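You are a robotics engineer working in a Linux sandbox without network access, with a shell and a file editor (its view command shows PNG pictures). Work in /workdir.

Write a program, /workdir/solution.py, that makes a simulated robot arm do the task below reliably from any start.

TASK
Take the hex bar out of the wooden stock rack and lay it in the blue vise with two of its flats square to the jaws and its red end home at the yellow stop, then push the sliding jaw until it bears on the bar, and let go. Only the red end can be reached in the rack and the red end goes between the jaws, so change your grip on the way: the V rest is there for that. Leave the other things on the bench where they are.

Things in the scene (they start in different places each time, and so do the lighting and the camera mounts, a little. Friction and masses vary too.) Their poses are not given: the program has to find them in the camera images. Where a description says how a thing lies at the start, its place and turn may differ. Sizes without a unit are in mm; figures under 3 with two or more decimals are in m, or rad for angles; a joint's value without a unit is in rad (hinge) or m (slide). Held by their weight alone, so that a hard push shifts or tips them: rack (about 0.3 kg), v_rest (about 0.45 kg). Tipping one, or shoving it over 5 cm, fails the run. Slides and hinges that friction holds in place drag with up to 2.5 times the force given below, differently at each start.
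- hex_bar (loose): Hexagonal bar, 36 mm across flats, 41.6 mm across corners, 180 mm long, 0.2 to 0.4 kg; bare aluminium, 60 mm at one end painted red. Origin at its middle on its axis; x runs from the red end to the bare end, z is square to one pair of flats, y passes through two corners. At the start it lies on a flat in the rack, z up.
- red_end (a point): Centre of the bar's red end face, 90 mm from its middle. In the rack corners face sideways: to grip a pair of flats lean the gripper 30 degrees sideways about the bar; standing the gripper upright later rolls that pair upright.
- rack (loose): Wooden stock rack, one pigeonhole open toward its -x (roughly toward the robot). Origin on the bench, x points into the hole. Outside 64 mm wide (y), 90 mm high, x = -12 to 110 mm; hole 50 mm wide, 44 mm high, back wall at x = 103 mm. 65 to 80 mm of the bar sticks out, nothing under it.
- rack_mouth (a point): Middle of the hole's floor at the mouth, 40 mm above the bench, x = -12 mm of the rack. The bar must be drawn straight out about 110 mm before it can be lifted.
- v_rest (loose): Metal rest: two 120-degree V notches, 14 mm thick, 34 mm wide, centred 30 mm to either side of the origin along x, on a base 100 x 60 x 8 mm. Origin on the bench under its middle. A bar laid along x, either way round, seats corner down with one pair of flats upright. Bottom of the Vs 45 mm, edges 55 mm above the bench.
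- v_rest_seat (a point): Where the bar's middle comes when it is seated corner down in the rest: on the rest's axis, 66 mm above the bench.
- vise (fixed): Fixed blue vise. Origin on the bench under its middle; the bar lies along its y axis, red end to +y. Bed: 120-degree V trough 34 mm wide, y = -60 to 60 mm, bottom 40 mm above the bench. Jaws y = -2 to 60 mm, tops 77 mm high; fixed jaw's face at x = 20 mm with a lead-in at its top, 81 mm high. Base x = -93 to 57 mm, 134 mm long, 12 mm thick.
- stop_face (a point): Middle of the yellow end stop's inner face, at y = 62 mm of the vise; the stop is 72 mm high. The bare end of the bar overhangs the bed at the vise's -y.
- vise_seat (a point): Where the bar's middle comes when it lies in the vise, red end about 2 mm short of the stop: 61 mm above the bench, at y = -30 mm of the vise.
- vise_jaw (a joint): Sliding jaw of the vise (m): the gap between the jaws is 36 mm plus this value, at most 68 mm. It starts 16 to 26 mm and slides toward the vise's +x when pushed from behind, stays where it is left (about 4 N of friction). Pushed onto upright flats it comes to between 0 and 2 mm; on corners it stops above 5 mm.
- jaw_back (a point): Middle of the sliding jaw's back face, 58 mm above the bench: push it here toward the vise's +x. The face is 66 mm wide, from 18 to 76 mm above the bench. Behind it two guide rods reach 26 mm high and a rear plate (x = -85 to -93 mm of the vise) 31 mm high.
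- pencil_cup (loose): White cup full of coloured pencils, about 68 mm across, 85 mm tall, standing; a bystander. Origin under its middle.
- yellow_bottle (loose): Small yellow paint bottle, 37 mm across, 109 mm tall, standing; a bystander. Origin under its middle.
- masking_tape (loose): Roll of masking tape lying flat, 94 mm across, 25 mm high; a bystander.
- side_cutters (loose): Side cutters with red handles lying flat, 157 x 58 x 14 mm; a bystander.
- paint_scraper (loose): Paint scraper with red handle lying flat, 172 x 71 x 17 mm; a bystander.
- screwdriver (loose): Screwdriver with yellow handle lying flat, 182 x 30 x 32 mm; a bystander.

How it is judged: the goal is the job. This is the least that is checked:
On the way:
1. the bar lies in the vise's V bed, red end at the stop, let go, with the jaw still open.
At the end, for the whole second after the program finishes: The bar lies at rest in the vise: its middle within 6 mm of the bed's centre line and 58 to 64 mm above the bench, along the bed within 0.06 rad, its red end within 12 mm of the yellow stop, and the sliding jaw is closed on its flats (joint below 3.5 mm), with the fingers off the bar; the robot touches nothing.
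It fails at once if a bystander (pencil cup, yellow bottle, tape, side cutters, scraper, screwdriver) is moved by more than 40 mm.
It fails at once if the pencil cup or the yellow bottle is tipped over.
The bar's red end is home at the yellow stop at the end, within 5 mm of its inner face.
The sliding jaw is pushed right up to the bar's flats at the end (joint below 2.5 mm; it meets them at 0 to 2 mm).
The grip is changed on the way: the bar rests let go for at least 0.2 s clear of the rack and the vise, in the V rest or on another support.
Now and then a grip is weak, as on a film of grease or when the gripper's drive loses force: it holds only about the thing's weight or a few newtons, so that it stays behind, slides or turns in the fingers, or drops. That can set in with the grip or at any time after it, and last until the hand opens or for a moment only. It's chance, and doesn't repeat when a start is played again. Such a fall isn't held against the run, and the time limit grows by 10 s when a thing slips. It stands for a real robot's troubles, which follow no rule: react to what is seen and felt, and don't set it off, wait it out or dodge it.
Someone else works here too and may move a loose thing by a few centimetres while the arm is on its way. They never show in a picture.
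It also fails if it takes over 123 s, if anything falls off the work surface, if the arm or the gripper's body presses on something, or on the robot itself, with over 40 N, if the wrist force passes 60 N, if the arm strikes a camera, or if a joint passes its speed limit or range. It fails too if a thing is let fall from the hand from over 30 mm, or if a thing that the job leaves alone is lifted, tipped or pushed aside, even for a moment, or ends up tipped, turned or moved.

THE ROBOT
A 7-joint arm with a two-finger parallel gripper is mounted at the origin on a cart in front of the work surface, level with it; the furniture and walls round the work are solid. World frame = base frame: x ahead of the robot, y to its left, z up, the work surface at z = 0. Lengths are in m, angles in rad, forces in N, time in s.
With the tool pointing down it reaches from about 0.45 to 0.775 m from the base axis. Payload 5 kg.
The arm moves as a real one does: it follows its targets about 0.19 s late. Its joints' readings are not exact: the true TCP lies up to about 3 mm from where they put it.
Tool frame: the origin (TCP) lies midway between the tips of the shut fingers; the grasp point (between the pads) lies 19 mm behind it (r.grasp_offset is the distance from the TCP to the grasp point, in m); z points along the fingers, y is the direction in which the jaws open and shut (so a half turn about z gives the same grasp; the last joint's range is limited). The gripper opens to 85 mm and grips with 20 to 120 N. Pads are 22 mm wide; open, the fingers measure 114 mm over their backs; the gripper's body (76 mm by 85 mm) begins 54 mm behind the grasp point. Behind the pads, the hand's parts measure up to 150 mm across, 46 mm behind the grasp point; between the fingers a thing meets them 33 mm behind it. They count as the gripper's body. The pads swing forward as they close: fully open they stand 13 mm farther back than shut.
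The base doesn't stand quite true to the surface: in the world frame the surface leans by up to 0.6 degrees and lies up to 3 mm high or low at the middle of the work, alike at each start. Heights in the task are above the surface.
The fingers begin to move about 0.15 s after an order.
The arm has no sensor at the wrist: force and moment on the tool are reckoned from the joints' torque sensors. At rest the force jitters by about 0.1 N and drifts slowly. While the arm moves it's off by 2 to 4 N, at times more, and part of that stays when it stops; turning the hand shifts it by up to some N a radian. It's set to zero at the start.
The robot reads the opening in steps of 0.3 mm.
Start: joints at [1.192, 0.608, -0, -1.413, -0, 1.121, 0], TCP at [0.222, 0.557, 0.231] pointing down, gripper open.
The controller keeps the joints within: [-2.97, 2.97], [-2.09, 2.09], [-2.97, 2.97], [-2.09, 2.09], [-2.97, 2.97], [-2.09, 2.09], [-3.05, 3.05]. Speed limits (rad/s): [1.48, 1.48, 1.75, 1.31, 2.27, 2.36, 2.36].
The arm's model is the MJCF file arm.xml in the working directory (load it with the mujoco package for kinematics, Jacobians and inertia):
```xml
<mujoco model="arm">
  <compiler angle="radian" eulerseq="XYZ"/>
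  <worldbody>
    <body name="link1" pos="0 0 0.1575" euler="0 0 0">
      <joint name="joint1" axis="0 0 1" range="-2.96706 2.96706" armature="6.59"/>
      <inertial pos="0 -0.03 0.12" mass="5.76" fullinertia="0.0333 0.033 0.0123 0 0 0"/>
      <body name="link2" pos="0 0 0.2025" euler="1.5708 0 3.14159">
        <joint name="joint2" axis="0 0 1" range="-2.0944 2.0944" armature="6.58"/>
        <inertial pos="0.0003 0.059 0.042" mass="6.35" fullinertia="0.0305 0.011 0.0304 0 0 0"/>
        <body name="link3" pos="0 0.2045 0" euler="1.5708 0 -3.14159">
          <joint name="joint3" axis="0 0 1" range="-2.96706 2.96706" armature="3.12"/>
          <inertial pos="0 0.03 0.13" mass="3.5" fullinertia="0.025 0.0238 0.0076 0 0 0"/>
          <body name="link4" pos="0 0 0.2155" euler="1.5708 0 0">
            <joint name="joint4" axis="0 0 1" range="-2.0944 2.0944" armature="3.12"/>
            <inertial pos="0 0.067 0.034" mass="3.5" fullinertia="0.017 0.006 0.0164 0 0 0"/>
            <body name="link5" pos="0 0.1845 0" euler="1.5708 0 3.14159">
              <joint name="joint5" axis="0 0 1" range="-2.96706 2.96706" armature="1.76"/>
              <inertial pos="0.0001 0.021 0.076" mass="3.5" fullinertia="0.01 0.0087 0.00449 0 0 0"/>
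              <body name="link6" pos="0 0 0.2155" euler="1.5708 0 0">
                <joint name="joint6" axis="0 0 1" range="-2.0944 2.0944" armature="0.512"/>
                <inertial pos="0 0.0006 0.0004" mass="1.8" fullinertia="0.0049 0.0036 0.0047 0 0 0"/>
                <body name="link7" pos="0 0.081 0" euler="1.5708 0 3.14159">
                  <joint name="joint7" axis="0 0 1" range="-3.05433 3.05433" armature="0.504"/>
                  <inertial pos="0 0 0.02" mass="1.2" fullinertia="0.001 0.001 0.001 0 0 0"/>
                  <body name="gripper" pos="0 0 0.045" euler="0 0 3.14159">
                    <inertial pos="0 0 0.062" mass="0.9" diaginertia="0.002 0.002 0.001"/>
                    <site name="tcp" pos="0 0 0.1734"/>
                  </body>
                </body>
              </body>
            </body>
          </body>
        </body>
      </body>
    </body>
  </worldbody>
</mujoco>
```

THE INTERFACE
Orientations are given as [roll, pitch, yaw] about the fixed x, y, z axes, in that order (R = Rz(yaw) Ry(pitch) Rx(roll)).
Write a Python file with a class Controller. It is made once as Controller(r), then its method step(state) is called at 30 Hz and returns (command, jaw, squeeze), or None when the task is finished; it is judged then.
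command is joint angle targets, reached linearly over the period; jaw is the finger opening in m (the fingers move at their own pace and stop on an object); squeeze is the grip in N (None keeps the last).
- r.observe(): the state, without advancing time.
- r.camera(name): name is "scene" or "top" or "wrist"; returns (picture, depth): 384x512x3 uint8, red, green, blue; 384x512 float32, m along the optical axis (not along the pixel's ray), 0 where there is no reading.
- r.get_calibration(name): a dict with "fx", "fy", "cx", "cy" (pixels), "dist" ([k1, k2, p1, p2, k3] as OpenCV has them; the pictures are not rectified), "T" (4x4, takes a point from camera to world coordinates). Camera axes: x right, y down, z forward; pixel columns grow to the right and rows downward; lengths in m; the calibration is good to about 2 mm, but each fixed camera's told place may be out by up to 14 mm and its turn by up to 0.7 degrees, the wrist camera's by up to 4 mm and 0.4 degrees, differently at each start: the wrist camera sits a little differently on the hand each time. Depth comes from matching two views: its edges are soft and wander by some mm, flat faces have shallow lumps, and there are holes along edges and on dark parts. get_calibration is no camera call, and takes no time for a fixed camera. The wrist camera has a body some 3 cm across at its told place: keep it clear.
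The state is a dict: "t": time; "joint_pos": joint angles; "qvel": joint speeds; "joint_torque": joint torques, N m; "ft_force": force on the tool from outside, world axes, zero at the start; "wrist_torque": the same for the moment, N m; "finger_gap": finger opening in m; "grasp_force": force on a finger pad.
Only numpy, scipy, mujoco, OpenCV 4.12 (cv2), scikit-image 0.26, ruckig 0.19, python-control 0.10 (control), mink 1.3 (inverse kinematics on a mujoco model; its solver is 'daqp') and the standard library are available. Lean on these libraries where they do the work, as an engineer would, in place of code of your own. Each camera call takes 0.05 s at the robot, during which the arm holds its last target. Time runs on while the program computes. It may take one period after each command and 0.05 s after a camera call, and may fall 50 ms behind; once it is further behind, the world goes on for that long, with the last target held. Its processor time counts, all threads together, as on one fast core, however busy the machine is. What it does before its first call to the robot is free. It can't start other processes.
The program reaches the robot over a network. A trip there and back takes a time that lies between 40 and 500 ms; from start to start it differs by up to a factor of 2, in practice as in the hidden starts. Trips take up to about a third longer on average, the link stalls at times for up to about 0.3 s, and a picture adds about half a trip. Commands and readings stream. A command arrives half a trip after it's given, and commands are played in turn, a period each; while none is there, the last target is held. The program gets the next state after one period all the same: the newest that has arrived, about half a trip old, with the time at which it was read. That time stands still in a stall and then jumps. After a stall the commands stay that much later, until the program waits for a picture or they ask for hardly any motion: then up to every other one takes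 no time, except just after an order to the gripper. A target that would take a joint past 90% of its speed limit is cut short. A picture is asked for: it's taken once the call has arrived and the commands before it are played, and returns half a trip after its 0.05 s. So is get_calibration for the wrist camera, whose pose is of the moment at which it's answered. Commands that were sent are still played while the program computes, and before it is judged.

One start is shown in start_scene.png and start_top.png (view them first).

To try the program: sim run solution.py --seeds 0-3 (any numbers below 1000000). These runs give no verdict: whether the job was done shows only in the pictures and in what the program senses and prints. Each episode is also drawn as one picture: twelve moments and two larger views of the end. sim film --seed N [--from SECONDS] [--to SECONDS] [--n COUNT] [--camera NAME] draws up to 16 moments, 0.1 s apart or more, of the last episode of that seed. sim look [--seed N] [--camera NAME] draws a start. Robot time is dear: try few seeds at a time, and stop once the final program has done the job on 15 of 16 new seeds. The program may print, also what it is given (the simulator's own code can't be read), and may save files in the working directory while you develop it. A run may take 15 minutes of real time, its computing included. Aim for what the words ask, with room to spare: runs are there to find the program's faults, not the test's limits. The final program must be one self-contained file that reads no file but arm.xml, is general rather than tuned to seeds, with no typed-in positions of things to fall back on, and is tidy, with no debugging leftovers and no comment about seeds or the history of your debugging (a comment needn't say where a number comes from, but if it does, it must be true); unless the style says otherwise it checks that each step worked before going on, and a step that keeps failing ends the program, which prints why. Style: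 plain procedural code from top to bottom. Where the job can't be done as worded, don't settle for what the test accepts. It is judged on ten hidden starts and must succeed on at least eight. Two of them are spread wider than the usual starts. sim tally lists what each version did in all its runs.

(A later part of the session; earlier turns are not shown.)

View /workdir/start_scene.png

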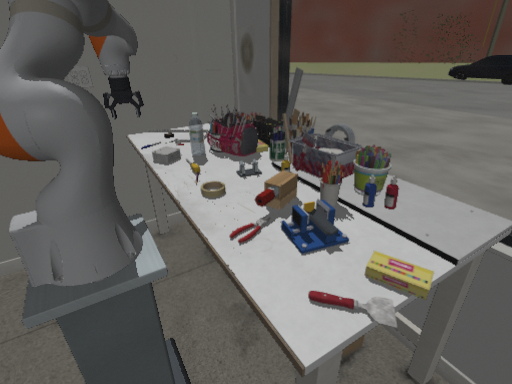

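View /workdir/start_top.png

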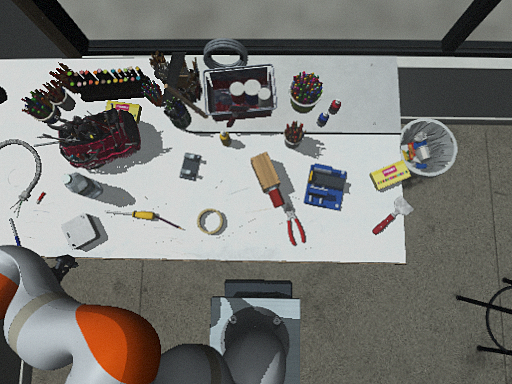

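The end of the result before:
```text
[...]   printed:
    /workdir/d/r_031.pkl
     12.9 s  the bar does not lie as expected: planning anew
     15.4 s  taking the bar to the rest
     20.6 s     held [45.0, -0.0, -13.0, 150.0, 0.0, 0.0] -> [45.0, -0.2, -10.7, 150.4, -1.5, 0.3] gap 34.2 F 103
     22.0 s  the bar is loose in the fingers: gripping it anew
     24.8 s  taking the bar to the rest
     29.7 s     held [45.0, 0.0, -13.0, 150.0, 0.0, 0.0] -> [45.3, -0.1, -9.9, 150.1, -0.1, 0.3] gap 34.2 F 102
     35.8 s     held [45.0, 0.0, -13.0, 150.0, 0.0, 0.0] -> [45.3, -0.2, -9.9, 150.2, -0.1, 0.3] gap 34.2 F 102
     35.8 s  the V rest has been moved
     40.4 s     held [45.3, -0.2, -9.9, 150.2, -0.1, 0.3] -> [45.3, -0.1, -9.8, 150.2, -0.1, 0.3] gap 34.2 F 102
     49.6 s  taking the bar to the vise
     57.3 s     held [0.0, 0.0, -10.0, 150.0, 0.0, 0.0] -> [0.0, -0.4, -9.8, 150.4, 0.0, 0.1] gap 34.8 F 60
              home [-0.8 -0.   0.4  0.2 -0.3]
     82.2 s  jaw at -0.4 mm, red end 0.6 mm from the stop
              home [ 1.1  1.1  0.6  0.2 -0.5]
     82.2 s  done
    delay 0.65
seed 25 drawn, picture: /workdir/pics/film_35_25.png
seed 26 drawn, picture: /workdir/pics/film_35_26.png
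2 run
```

```bash
cd /workdir && ls && awk 'length>120' solution.py | wc -l && sim tally | tail -40 && cat solution.py
```

```text
a.png
a2.png
an.py
an2.py
an3.py
an4.py
an5.py
arm.xml
d
dev.py
e1.py
e10.py
e11.py
e12.py
e13.py
e14.py
e2.py
e3.py
e4.py
e5.py
e6.py
e7.py
e8.py
e9.py
ed.py
inj.txt
l.txt
ld.py
m.png
m2.png
pics
probe.py
rd.py
rec.txt
solution.py
start_scene.png
start_top.png
t1.py
t2.py
t3.py
t4.py
t5.py
v.py
0
versions 1-1: 2 runs
version 2, probe.py: 1 runs, on seeds 1; peak wrist force 43 N, highest fall 0 mm, largest shift of a thing to be left alone 0 mm
version 3, dev.py: 1 runs, on seeds 1; peak wrist force 32 N, highest fall 0 mm, largest shift of a thing to be left alone 4 mm
version 4, dev.py: 4 runs, on seeds 17,21-22,35; peak wrist force 66 N, highest fall 11 mm, largest shift of a thing to be left alone 722 mm
version 5, dev.py: 2 runs, on seeds 1,21; peak wrist force 32 N, highest fall 0 mm, largest shift of a thing to be left alone 16 mm
version 6, dev.py: 8 runs, on seeds 40-47; peak wrist force 36 N, highest fall 18 mm, largest shift of a thing to be left alone 9 mm
version 7, dev.py: 7 runs, on seeds 42,48-53; peak wrist force 32 N, highest fall 0 mm, largest shift of a thing to be left alone 1 mm
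version 8, dev.py: 2 runs, on seeds 12,49; peak wrist force 30 N, highest fall 0 mm, largest shift of a thing to be left alone 0 mm
version 9, dev.py: 1 runs, on seeds 49; peak wrist force 70 N, highest fall 0 mm, largest shift of a thing to be left alone 28 mm
version 10, dev.py: 2 runs, on seeds 13-14; peak wrist force 45 N, highest fall 77 mm, largest shift of a thing to be left alone 7 mm
version 11, dev.py: 2 runs, on seeds 15,49; peak wrist force 30 N, highest fall 2 mm, largest shift of a thing to be left alone 0 mm
version 12, dev.py: 1 runs, on seeds 49; peak wrist force 30 N, highest fall 0 mm, largest shift of a thing to be left alone 0 mm
version 13, dev.py: 2 runs, on seeds 25-26; peak wrist force 22 N, highest fall 0 mm, largest shift of a thing to be left alone 1 mm
The program as it stands hasn't run.
"""Move the hex bar from the stock rack, by way of the V rest, into the vise and close the jaw.

Everything is measured with the wrist camera, by fitting solid models to its depth pictures.
The job (do_job, at the bottom) is a generator: it sets robot.q, robot.jaw and robot.squeeze and yields
once per control period.
Poses are 4x4 matrices in world coordinates (`held` is the bar in the tool frame). Lengths are in m,
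except in the boxes that solids are built from (mm).
"""
from itertools import product
from types import SimpleNamespace

import cv2
import mink
import mujoco
import numpy as np
from numpy.linalg import inv, norm
from ruckig import InputParameter, Ruckig, Trajectory
from scipy.interpolate import CubicSpline
from scipy.optimize import least_squares
from scipy.spatial import cKDTree
from scipy.spatial.transform import Rotation

MM = 0.001
DEG = np.pi / 180
PERIOD = 1 / 30

JOINT_RANGE = np.array([2.95, 2.07, 2.95, 2.08, 2.95, 2.07, 3.0])
JOINT_SPEED = 0.7 * np.array([1.48, 1.48, 1.75, 1.31, 2.27, 2.36, 2.36])
REACH = 0.775
SHOULDER = np.array([0, 0, 0.36])
WRIST = np.array([0, 0, -0.2994])       # in the tool frame
WRIST_SPAN = (0.4155, 0.815)            # from the shoulder, with the elbow folded and nearly straight

FULL_OPEN = 0.085
GRIP_OPEN = 0.062
RELEASE_OPEN = 0.054
FIRM_SQUEEZE = 100.0       # N, on the red end, where the bar's weight tries to turn it
LIGHT_SQUEEZE = 60.0       # N, on the middle; a harder grip would press the bar onto its support

HALF_BAR = 0.090
BAR_ENDS = np.array([(-HALF_BAR, 0, 0), (HALF_BAR, 0, 0)])     # red, bare
RED_LENGTH = 0.060
FLATS, CORNERS = 30, 0     # degrees of roll about the bar that turn the pads toward them
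RACK_SEAT = np.array([0.006, 0.0, 0.058])
RACK_TOP = 0.090
HOLE_PLAY = 0.004
REST_SEAT = 0.0658
VISE_SEAT = np.array([0.0, -0.030, 0.0608])
STOP_FACE = 0.062
STOP_BACK = 0.068
STOP_TOP = 0.072
JAW_BACK = -0.038          # vise x of the sliding jaw's back face when its joint is at 0
JAW_MIDDLE = 0.029
JAW_TOP = 0.076
PUSH_HEIGHT = 0.053        # of the fingertips behind the jaw, well above the guide rods
PADS = np.array([0, 0, -0.012])     # where the bar's axis crosses between the pads, in the tool frame
PAD_HALF_WIDTH = 0.011
PALM_EDGE = -0.0746        # tool z at which the palm's outline crosses the plane of the pads' sides

STAND_OFF = 0.055          # the last look before a grip is from this far back
EASE = 0.004               # the bar is raised this far off the hole's floor for drawing
DRAW_EXTRA = 0.015         # drawn beyond the rack's mouth before lifting
LIFT = 0.05
MAX_LEAN = 42 * DEG
MARGINS = (0.006, 0.0)     # room around the hand: what is wanted, then what will do
BUMP = 15.0                # N of unexpected force that stop a move
TOUCH = 5.0                # N that count as contact
JAW_FORCE = 20.0           # N, twice the most that the jaw's slide drags with
MAX_GRIPS = 8

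# Bearing, radius and height of the tool for a look at the whole reach, at its two sides and at its near part.
OVERVIEWS = [(0, 0.50, 0.40), (30 * DEG, 0.52, 0.35), (-30 * DEG, 0.52, 0.35), (0, 0.47, 0.28)]


class JobFailed(Exception):
    """A step kept failing; the message says which."""


class BarLost(Exception):
    """The fingers have shut on nothing while they should be holding the bar."""


# ---------------------------------------------------------------- poses and solids

def shift(x=0.0, y=0.0, z=0.0):
    pose = np.eye(4)
    pose[:3, 3] = x, y, z
    return pose


def turn(x=0.0, y=0.0, z=0.0):
    """Pose of a rotation vector."""
    pose = np.eye(4)
    pose[:3, :3] = Rotation.from_rotvec([x, y, z]).as_matrix()
    return pose


def apply(pose, points):
    return points @ pose[:3, :3].T + pose[:3, 3]


def rotation_between(a, b):
    return Rotation.from_matrix(a[:3, :3].T @ b[:3, :3]).as_rotvec()


def line(start, end, spacing):
    """Evenly spaced poses from start to end, both included."""
    rotation, offset = rotation_between(start, end), end[:3, 3] - start[:3, 3]
    count = int(max(norm(offset), 0.15 * norm(rotation)) / spacing) + 2
    return [shift(*(a * offset)) @ start @ turn(*(a * rotation)) for a in np.linspace(0, 1, count)]


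def box(x0, x1, y0, y1, z0, z1, *cuts):
    """Convex part given in mm, as rows (normal, offset) of half spaces normal . p <= offset."""
    planes = np.array([(-1, 0, 0, -x0), (1, 0, 0, x1), (0, -1, 0, -y0), (0, 1, 0, y1),
                       (0, 0, -1, -z0), (0, 0, 1, z1), *cuts], float)
    planes[:, 3] *= MM
    return planes / norm(planes[:, :3], axis=1, keepdims=True)


def distance(solid, points):
    """Signed distance (a lower bound near edges) from points to a solid, a list of convex parts."""
    return np.min([(part[:, :3] @ points.T - part[:, 3:]).max(0) for part in solid], axis=0)


def cast_rays(solid, origins, directions):
    """Ray parameter at which each ray enters the solid, inf where it misses."""
    nearest = np.inf
    for part in solid:
        slope = part[:, :3] @ np.atleast_2d(directions).T + 1e-12
        crossing = (part[:, 3:] - part[:, :3] @ np.atleast_2d(origins).T) / slope
        enter = np.where(slope < 0, crossing, 0).max(0)
        leave = np.where(slope > 0, crossing, np.inf).min(0)
        nearest = np.minimum(nearest, np.where(enter < leave, enter, np.inf))
    return nearest


V_SLOPE = np.tan(30 * DEG)
PRISM = [np.array([(0, np.sin(a), np.cos(a), 0.018) for a in np.arange(6) * 60 * DEG])]
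BAR = [np.vstack([PRISM[0], (1, 0, 0, HALF_BAR), (-1, 0, 0, HALF_BAR)])]
PAINTED_PART = [np.vstack([BAR[0], (1, 0, 0, RED_LENGTH - HALF_BAR)])]
BAR_EDGES = np.array([(x, 0.0208 * np.cos(a), 0.0208 * np.sin(a))
                      for x in np.linspace(-HALF_BAR, HALF_BAR, 19) for a in np.arange(6) * 60 * DEG])
RACK = [box(-12, 110, -32, 32, -20, 90)]
REST = [box(-50, 50, -30, 30, -20, 8)] + [
    box(x - 7, x + 7, -17, 17, 0, 55, (0, side * V_SLOPE, 1, 45)) for x in (-30, 30) for side in (-1, 1)]
VISE_BODY = [
    box(-93, 57, -67, 67, -20, 12),                        # base
    box(-17, 17, -60, 60, 0, 50, (V_SLOPE, 0, 1, 40)),     # bed
    box(-17, 17, -60, 60, 0, 50, (-V_SLOPE, 0, 1, 40)),
    box(26, 46, -4, 62, 0, 76),                            # fixed jaw
    box(20, 29, -2, 60, 0, 82, (-2, 0, 1, 32)),            # its face and lead-in
    box(-17, 17, 62, 68, 0, 72),                           # stop
    box(-93, -85, -4, 62, 0, 31)]                          # rear plate
VISE = VISE_BODY + [box(-59, -37, -4, 62, 18, 76)]         # with the sliding jaw open
JAW_PATH = [box(-80, -16, 2, 56, 75, 76)]                  # where the sliding jaw's top can be


def hand_boxes(gap, margin=0.0):
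    """Bounds (mm) of the hand's parts in the tool frame; all but the fingertips grow by the margin."""
    half, back = gap / 2 / MM, 13 * (gap / FULL_OPEN) ** 2.2
    tips = [(-11, 11, half, half + 14, -50 - back, -back), (-11, 11, -half - 14, -half, -50 - back, -back)]
    upper = [(-17, 17, -half - 36, half + 36, -80, -42 - back),    # finger links
             (-23, 23, -half / 3 - 64, half / 3 + 64, -115, -62),  # knuckles
             (-41, 41, -46, 46, -180, -70),                        # body
             (35, 108, -33, 13, -168, -120),                       # camera
             (-75, 75, -75, 75, -380, -175)]                       # wrist
    return np.vstack([tips, upper + margin / MM * np.tile([-1, 1], 3)])


def hand_solid(gap, margin=0.0):
    return [box(*bounds) for bounds in hand_boxes(gap, margin)]


def hand_corners(gap):
    return np.array([corner for bounds in hand_boxes(gap) for corner in product(*bounds.reshape(3, 2))]) * MM


def moved(solid, pose):
    """The solid placed at a pose."""
    parts = []
    for part in solid:
        normals = part[:, :3] @ pose[:3, :3].T
        parts.append(np.c_[normals, part[:, 3] + normals @ pose[:3, 3]])
    return parts


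# ---------------------------------------------------------------- kinematics

MODEL = mujoco.MjModel.from_xml_path("arm.xml")
MODEL.jnt_range[:] = np.c_[-JOINT_RANGE, JOINT_RANGE]
ARM = mink.Configuration(MODEL)
LIMITS = [mink.ConfigurationLimit(MODEL)]
TOOL_TASK = mink.FrameTask("tcp", "site", position_cost=1.0, orientation_cost=0.5, lm_damping=0.1)
POSTURE_TASK = mink.PostureTask(MODEL, cost=[0, 0, 0.004, 0, 0.002, 0, 0])


def tool_pose(q):
    ARM.update(q)
    return ARM.get_transform_frame_to_world("tcp", "site").as_matrix()


def wrist_within_reach(pose):
    return WRIST_SPAN[0] < norm(apply(pose, WRIST) - SHOULDER) < WRIST_SPAN[1]


def solve_joints(pose, seed=None):
    """Joint angles for a tool pose, near the seed or else with the elbow up; None if out of reach."""
    if not wrist_within_reach(pose):
        return None
    if seed is None:
        bearing = np.arctan2(pose[1, 3], pose[0, 3])
        twist = (bearing - np.arctan2(pose[1, 0], pose[0, 0]) + np.pi) % (2 * np.pi) - np.pi
        seed = np.array([bearing, 0.7, 0, -1.5, 0, 0.94, np.clip(twist, -2.9, 2.9)])
    ARM.update(seed)
    POSTURE_TASK.set_target(seed)
    TOOL_TASK.set_target(mink.SE3.from_matrix(pose))
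    for _ in range(25):
        step = mink.solve_ik(ARM, [TOOL_TASK, POSTURE_TASK], 1.0, "daqp", damping=1e-8, limits=LIMITS)
        ARM.integrate_inplace(step, 1.0)
        if np.abs(step).max() < 1e-4:
            break
    return ARM.q if norm(TOOL_TASK.compute_error(ARM)) < 2e-4 else None


def can_pass(poses):
    """Whether the tool can move through the poses in straight lines."""
    q = solve_joints(poses[0])
    for pose in poses[1:]:
        path = None if q is None else solve_line(q, pose)
        q = None if path is None else path[-1]
    return q is not None


def solve_path(q, poses):
    """Joint path from q through closely spaced tool poses, or None."""
    path = [q]
    for pose in poses:
        q = solve_joints(pose, path[-1])
        if q is None or np.abs(q - path[-1]).max() > 0.4:
            return None
        path.append(q)
    return np.array(path)


def solve_line(q, goal):
    return solve_path(q, line(tool_pose(q), goal, 0.015)[1:])


# ---------------------------------------------------------------- pictures

def pixel_rays(calibration):
    """The camera matrix, and the camera-frame ray (z = 1) of every pixel."""
    matrix = np.array([[calibration["fx"], 0, calibration["cx"]],
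                       [0, calibration["fy"], calibration["cy"]], [0, 0, 1]])
    pixels = np.dstack(np.meshgrid(np.arange(512.0), np.arange(384.0))).reshape(-1, 1, 2)
    flat = cv2.undistortPoints(pixels, matrix, np.asarray(calibration["dist"])).reshape(384, 512, 2)
    return matrix, np.dstack([flat, np.ones((384, 512))])


def correct_mount(mount, rays, depth):
    """Shift the told camera mount until the fully open hand is seen where it is known to be."""
    directions = rays @ mount[:3, :3].T
    x, y, z = np.moveaxis(directions * depth[..., None] + mount[:3, 3], 2, 0)
    pads = (depth > 0) & (z > -0.046) & (z < -0.024)
    inner_faces = [y[pads & (np.abs(x) < 0.006) & (np.abs(y - side * FULL_OPEN / 2) < 0.008)] for side in (-1, 1)]
    if min(map(len, inner_faces)) < 20:
        raise JobFailed("the wrist camera does not see the finger pads")
    middle = np.mean([np.median(face) for face in inner_faces])
    side = np.median(x[pads & (x > 0.003) & (np.abs(np.abs(y - middle) - 0.0465) < 0.002)])
    z_in_plane = mount[2, 3] + directions[..., 2] * (side - mount[0, 3]) / directions[..., 0]
    palm = (depth > 0) & (np.abs(x - side) < 0.0025) & (np.abs(y - middle) < 0.014) & (z < -0.05)
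    edge = np.median(np.where(palm, z_in_plane, -1).max(0)[palm.sum(0) > 5])
    return shift(PAD_HALF_WIDTH - side, -middle, PALM_EDGE - edge) @ mount


def fit_bench(points, last):
    """Frame with its xy plane in the work surface; the last one if too little of the surface shows."""
    points = points[(norm(points[:, :2], axis=1) < REACH) & (np.abs(points[:, 2]) < 0.015)][::5]
    if len(points) < 200:
        return last
    terms = np.c_[points[:, :2], np.ones(len(points))]
    plane = np.array([0, 0, np.median(points[:, 2])])
    for gate in (6, 4, 3, 2, 1.5):
        near = np.abs(terms @ plane - points[:, 2]) < gate * MM
        plane = np.linalg.lstsq(terms[near], points[near, 2], rcond=None)[0]
    return shift(z=plane[2]) @ turn(plane[1], -plane[0], 0)


def make_view(robot, picture, depth, tool, gap):
    """Turn a wrist picture into world points, leaving out the hand and the smear at depth edges."""
    camera = tool @ robot.mount
    kernel = np.ones((3, 3), np.uint8)
    spread = cv2.dilate(depth, kernel) - cv2.erode(np.where(depth > 0, depth, np.float32(9)), kernel)
    neighbours = cv2.filter2D((depth > 0).astype(np.uint8), -1, kernel)
    sharp = (depth > 0) & (spread < 0.03 * depth) & (neighbours >= 7)
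    r, g, b = cv2.split(cv2.GaussianBlur(picture.astype(np.float32), (3, 3), 0))
    red = r - g - 1.5 * np.maximum(g - b, 0) > 0.15 * r + 4      # by hue: wood has as much green over blue
    yellow = (g > 2 * b + 4) & (g > 0.6 * r)
    points = apply(camera, robot.rays[sharp] * depth[sharp, None])
    bench = fit_bench(points, robot.bench)
< truncated lines 360-1135 >
...)
    return True


def lower_onto_seat(robot, release, held, sidestep=np.zeros(3), to_stop=None):
    """Lower the bar until its seat bears it, feeling for the stop first if a direction to it is given.

    Gives whether the bar is seated (if not, it is raised again) and its pose in the tool frame.
    """
    seat, down = release @ held, np.array([0, 0, -1.0])
    yield from travel(robot, shift(*sidestep) @ shift(z=0.06) @ release, hand_solid(0.04) + moved(BAR, held))
    clear = yield from move_straight(robot, shift(*sidestep) @ shift(z=0.02) @ release, 0.08, BUMP)
    yield from settle(robot)
    if clear and robot.grip_stirred:
        held, _ = yield from look_at_grip(robot, held)
        clear = norm(rotation_between(release, seat @ inv(held))) < 10 * DEG
        release = seat @ inv(held)
    above_slope = shift(*sidestep) @ shift(z=0.004 + V_SLOPE * norm(sidestep)) @ release
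    if clear and (yield from move_straight(robot, above_slope, 0.05, BUMP)):
        yield from move_straight(robot, shift(z=0.002) @ release, 0.02)
        yield from settle(robot)
        if to_stop is not None:
            yield from creep(robot, to_stop, 0.005, TOUCH, robot.state["ft_force"], lead=0.001)
            yield from move_straight(robot, shift(*(-0.0007 * to_stop)) @ tool_pose(robot.state["joint_pos"]), 0.02)
            yield from settle(robot)
        if (yield from creep(robot, down, 0.004, TOUCH, robot.state["ft_force"])):
            robot.q = robot.state["joint_pos"]
            return True, held

    # A weak grip gives way without any force to speak of: see whether the bar has come to lie on its seat.
    held, view = yield from look_at_grip(robot, held)
    if np.all(np.abs(apply(view.tool @ held, BAR_ENDS) - apply(seat, BAR_ENDS))[:, 2] < 0.0025):
        return True, held
    yield from move_straight(robot, shift(z=LIFT) @ view.tool)
    return False, held


def hangs_down(bar):
    return abs(bar[2, 0]) > np.sin(20 * DEG)


def lay_in_rest(robot, rest, held):
    """Carry the bar to the V rest and seat it. Gives the rest's pose and the bar's in the tool frame."""
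    blind = []
    for _ in range(5):
        release = plan_release(robot, "rest", rest, held)
        if release is None:
            break
        poses = (pose for pose in rest_viewpoints(robot, rest, release, held)
                 if all(norm(pose[:3, 3] - place) > 0.06 for place in blind))
        yield from travel(robot, first_clear(robot, poses, carried_solid(held)), carried_solid(held))
        held, view = yield from look_at_grip(robot, held)
        if hangs_down(view.tool @ held):
            break
        seen = refind_on_bench(view, REST, rest)
        if seen is None:
            blind.append(view.tool[:3, 3])
            if len(blind) == 4:
                raise JobFailed("the V rest cannot be seen")
            continue
        was_moved, rest = norm(seen[:3, 3] - rest[:3, 3]) > 0.012, seen
        if was_moved:
            report(robot, "the V rest has been moved")
            continue
        release = plan_release(robot, "rest", rest, held)
        if release is not None:
            seated, held = yield from lower_onto_seat(robot, release, held)
            if seated:
                return rest, held
    return rest, (yield from lay_on_bench(robot, held))


def lay_in_vise(robot, vise, held):
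    """Carry the bar to the vise and seat it. Gives the bar's pose in the tool frame."""
    for _ in range(3):
        release = plan_release(robot, "vise", vise, held)
        if release is None:
            break
        sidestep = plan_sidestep(robot, vise, release, held)
        yield from travel(robot, shift(*sidestep) @ shift(z=0.06) @ release, carried_solid(held))
        held, view = yield from look_at_grip(robot, held)
        if hangs_down(view.tool @ held):
            break
        release = plan_release(robot, "vise", vise, held)
        if release is not None:
            seated, held = yield from lower_onto_seat(robot, release, held, sidestep, vise[:3, 1])
            if seated:
                return held
    return (yield from lay_on_bench(robot, held))


def hanging_geometry(held, side=None):
    """How the bar hangs in the tool frame.

    Gives the point it turns about, its length from there to its low end, and its slope toward that end,
    which is taken on the camera's side (+1) or on the other (-1).
    """
    pivot = held[:3, 3] + held[:3, 0] * ((PADS - held[:3, 3]) @ held[:3, 0])
    arm = max(apply(held, BAR_ENDS) - pivot, key=lambda end: end[2])
    if side is None:
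        side = -1 if arm[0] < -0.4 * norm(arm) else 1
    return SimpleNamespace(pivot=pivot, length=norm(arm), side=side, slope=np.arctan2(arm[2], side * arm[0]))


def laying_poses(spot, hang, slope, pitch):
    """Tool poses that turn the bar from a slope to level about its low corner, while the hand comes upright."""
    radius, poses = 0.0208, []
    for share in np.linspace(1, 0, 12):
        angle = share * slope
        ahead = hang.length * (1 - np.cos(angle)) + radius * np.sin(angle)
        height = hang.length * np.sin(angle) + radius * np.cos(angle) + 0.003 - 0.005 * share
        poses.append(spot @ shift(hang.side * ahead, 0, height) @ turn(y=-hang.side * share * pitch)
                     @ turn(x=np.pi) @ shift(*-hang.pivot))
    return poses


def find_free_spot(robot, held, hang, pitch):
    """Nearest place on the bench where the bar can be laid and gripped again, and a tool pose above it."""
    here = tool_pose(robot.q)
    spots = [robot.bench @ turn(z=bearing * DEG) @ shift(radius) @ turn(z=swing * DEG)
             for bearing in range(-32, 33, 4) for radius in (0.48, 0.52, 0.56, 0.6, 0.64)
             for swing in range(-90, 91, 45)]
    spots.sort(key=lambda spot: norm(spot[:2, 3] - here[:2, 3]) - 0.1 * spot[:3, 0] @ here[:3, 0])
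    ends = sorted(hang.side * np.array([hang.length, hang.length - 2 * HALF_BAR]) / MM)
    for width in (65, 40):
        room = [box(ends[0] - 15, ends[1] + 15, -width, width, -50, 200)]
        for spot in spots:
            if clearance(robot.obstacles, [spot], room) > 0 and apply(spot, BAR_ENDS)[:, 0].min() > 0.36:
                poses = [laying_poses(spot, hang, slope, pitch) for slope in (hang.slope, hang.slope - pitch)]
                above = shift(z=spot[2, 3] + hang.length + 0.05 - poses[1][0][2, 3]) @ poses[1][0]
                if clearance(robot.obstacles, [above], carried_solid(held)) > 0.01 and all(
                        hand_fits(robot, arc[::-2], RELEASE_OPEN, 0.003) and can_pass([above] + arc) for arc in poses):
                    return spot, above
    raise JobFailed("there is no free place on the bench to lay the bar down")


def lay_on_bench(robot, held):
    """Lay a bar that cannot be seated on the bench, low end first. Gives its pose in the tool frame."""
    report(robot, "laying the bar on the bench to grip it anew")
    hang = hanging_geometry(held)
    pitch = np.clip(hang.slope - 35 * DEG, 0, 50 * DEG)
    spot, above = find_free_spot(robot, held, hang, pitch)

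    # Tilting the hand flattens a steep bar that is held firmly; one that is not turns easily on the bench.
    yield from travel(robot, above, carried_solid(held))
    held, _ = yield from look_at_grip(robot, held)
    hang = hanging_geometry(held, hang.side if pitch > 0 else None)
    poses = laying_poses(spot, hang, hang.slope - pitch, pitch)
    yield from move_straight(robot, shift(z=0.015) @ poses[0], 0.1)
    yield from move_straight(robot, poses[0], 0.03)
    path = solve_path(robot.q, poses[1:])
    if path is None or not (yield from follow(robot, path, 0.06, 2 * BUMP)):
        raise JobFailed("the bar does not lie down on the bench")
    return shift(*hang.pivot) @ turn(y=hang.side * hang.slope) @ shift(*-hang.pivot) @ held


def pushing_pose(vise, joint, height, tilt):
    """Tool pose in which the edge of the shut fingers meets the sliding jaw's back at this joint value."""
    top_edge = vise @ shift(JAW_BACK - joint, JAW_MIDDLE, JAW_TOP)
    return top_edge @ turn(y=tilt) @ shift(-PAD_HALF_WIDTH, 0, height - JAW_TOP) @ turn(x=np.pi)


def pushing_tilt(vise):
    """How far the hand must lean over the jaw for the arm to reach behind it; mostly not at all."""
    for tilt in np.arange(0, 25, 6) * DEG:
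        if can_pass([pushing_pose(vise, 0.04, height, tilt) for height in (0.15, PUSH_HEIGHT)]):
            return tilt
    raise JobFailed("the back of the sliding jaw is out of reach")


def inspect_vise(robot, vise, bar):
    """See the bar, the vise and its jaw in one picture, from behind the sliding jaw."""
    tilt = pushing_tilt(vise)
    poses = [pushing_pose(vise, 0.03, height, tilt) for height in (0.115, 0.15, 0.19)]
    yield from travel(robot, first_clear(robot, poses, hand_solid(GRIP_OPEN)), bar=bar)
    bar, view = yield from locate_bar(robot, bar)
    return bar, align_with_stop(view, vise), view


def push_jaw(robot, vise, joint):
    """Push the sliding jaw with the shut fingers until it bears; False if it does not."""
    robot.squeeze = 30.0
    yield from move_fingers(robot, 0.0)
    tilt = pushing_tilt(vise)
    behind = pushing_pose(vise, joint + 0.008, PUSH_HEIGHT, tilt)
    nearly_shut = pushing_pose(vise, min(joint + 0.002, 0.0035), PUSH_HEIGHT, tilt)
    yield from move_straight(robot, behind @ shift(z=-0.04))
    bears = False
    if (yield from move_straight(robot, behind, 0.08, BUMP)):
        yield from settle(robot)
        unloaded = robot.state["ft_force"]
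        yield from move_straight(robot, nearly_shut, 0.015, JAW_FORCE)
        bears = yield from creep(robot, vise[:3, 0], 0.008, JAW_FORCE, unloaded)
    yield from move_straight(robot, shift(*(-0.008 * vise[:3, 0])) @ tool_pose(robot.q), 0.05)
    yield from move_straight(robot, tool_pose(robot.q) @ shift(z=-0.06))
    return bears


def approach_bar(robot, bar, fixtures, rested):
    """Bring the hand over the bar and look until a grip is borne out: gives the bar, target, grip and mouth."""
    robot.jaw = GRIP_OPEN
    for _ in range(5):
        target, grip = plan_next_step(robot, bar, fixtures, rested)
        if grip is None:
            bar, _ = yield from locate_bar(robot, bar, from_above=True)
            target, grip = plan_next_step(robot, bar, fixtures, rested)
        if grip is None:
            raise JobFailed("there is no room to grip the bar where it lies")
        yield from travel(robot, grip @ shift(z=-STAND_OFF), bar=bar)
        held = inv(grip) @ bar
        bar, _ = yield from locate_bar(robot, bar)
        seen, mouth = bar @ inv(held), rack_mouth(robot, bar)
        offset = norm(seen[:3, 3] - tool_pose(robot.q)[:3, 3] - STAND_OFF * grip[:3, 2])
        if (offset < 0.015 and norm(rotation_between(grip, seen)) < 10 * DEG
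                and plan_grip(robot, bar, mouth, target, fixtures[target], [seen], margins=[-0.001]) is not None):
            return bar, target, seen, mouth
        report(robot, "the bar does not lie as expected: planning anew")
    raise JobFailed("no grip on the bar is borne out from close by")


def bring_bar_to_vise(robot, bar, fixtures):
    """Grip and move the bar, from wherever it is seen to lie, until it lies home in the vise."""
    vise, rested = fixtures["vise"], False
    for _ in range(MAX_GRIPS):
        if rested and seat_is_blocked(robot, vise):
            yield from measure_vise(robot, vise, bar)
            if seat_is_blocked(robot, vise):
                raise JobFailed("a thing that has to be left where it is stands in the bar's place at the vise")
        bar, target, grip, mouth = yield from approach_bar(robot, bar, fixtures, rested)
        report(robot, f"taking the bar to the {target}")
        held = inv(grip) @ bar
        if not (yield from take_hold(robot, grip, FIRM_SQUEEZE if is_off_centre(held) else LIGHT_SQUEEZE)):
            report(robot, "the grip failed")
            continue
        try:
            if mouth is not None and not (yield from draw_from_rack(robot, grip, bar, mouth, vise)):
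                report(robot, "the bar is loose in the fingers: gripping it anew")
                yield from let_go(robot)
                continue
            yield from move_straight(robot, shift(z=LIFT) @ tool_pose(robot.q))
            if target == "rest":
                fixtures["rest"], held = yield from lay_in_rest(robot, fixtures["rest"], held)
            else:
                held = yield from lay_in_vise(robot, vise, held)
        except BarLost:
            report(robot, "the bar has slipped out of the fingers")
            robot.carrying, robot.jaw = False, GRIP_OPEN
            bar, _ = yield from locate_bar(robot, tool_pose(robot.state["joint_pos"]) @ held, from_above=True)
            continue

        bar = tool_pose(robot.q) @ held
        yield from let_go(robot)
        rested = rested or norm(apply(inv(fixtures["rest"]), bar[:3, 3]) - [0, 0, REST_SEAT]) < 0.02
        if bar[2, 3] < 0.045:
            bar, _ = yield from locate_bar(robot, bar)      # on the bench it rolls onto a flat
        elif target == "vise":
            bar, seen, view = yield from inspect_vise(robot, vise, bar)
            if lies_home(bar, seen):
                return bar, measure_jaw(view, seen)
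            report(robot, "the bar is not home in the vise")
    raise JobFailed("the bar could not be laid in the vise")


def close_vise(robot, bar, vise, joint):
    for _ in range(3):
        bears = yield from push_jaw(robot, vise, joint)
        bar, vise, view = yield from inspect_vise(robot, vise, bar)
        joint = measure_jaw(view, vise)
        report(robot, f"jaw at {joint / MM:.1f} mm, red end {vise_errors(bar, vise)[2] / MM:.1f} mm from the stop")
        if not lies_home(bar, vise):
            raise JobFailed("the bar has left its seat under the jaw")
        if bears and joint < 0.0025:
            return
    raise JobFailed("the sliding jaw does not close on the bar")


def do_job(robot):
    try:
        calibrate(robot)
        bar, rest, vise = yield from survey(robot)
        vise = yield from measure_vise(robot, vise, bar)
        bar, joint = yield from bring_bar_to_vise(robot, bar, {"rest": rest, "vise": vise})
        yield from close_vise(robot, bar, vise, joint)
        report(robot, "done")
    except JobFailed as reason:
        report(robot, f"stopped: {reason}")


class Controller:
    def __init__(self, r):
        self.robot = SimpleNamespace(link=r, q=None, jaw=FULL_OPEN, squeeze=LIGHT_SQUEEZE,
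                                     bench=np.eye(4), obstacles=np.zeros((0, 3)),
                                     carrying=False, grip_force=0.0, grip_stirred=False, rack_shifted=False)
        self.job = do_job(self.robot)

    def step(self, state):
        robot = self.robot
        robot.state = state
        if robot.q is None:
            robot.q = np.array(state["joint_pos"])
        for _ in self.job:
            return robot.q, robot.jaw, robot.squeeze
        return None
```

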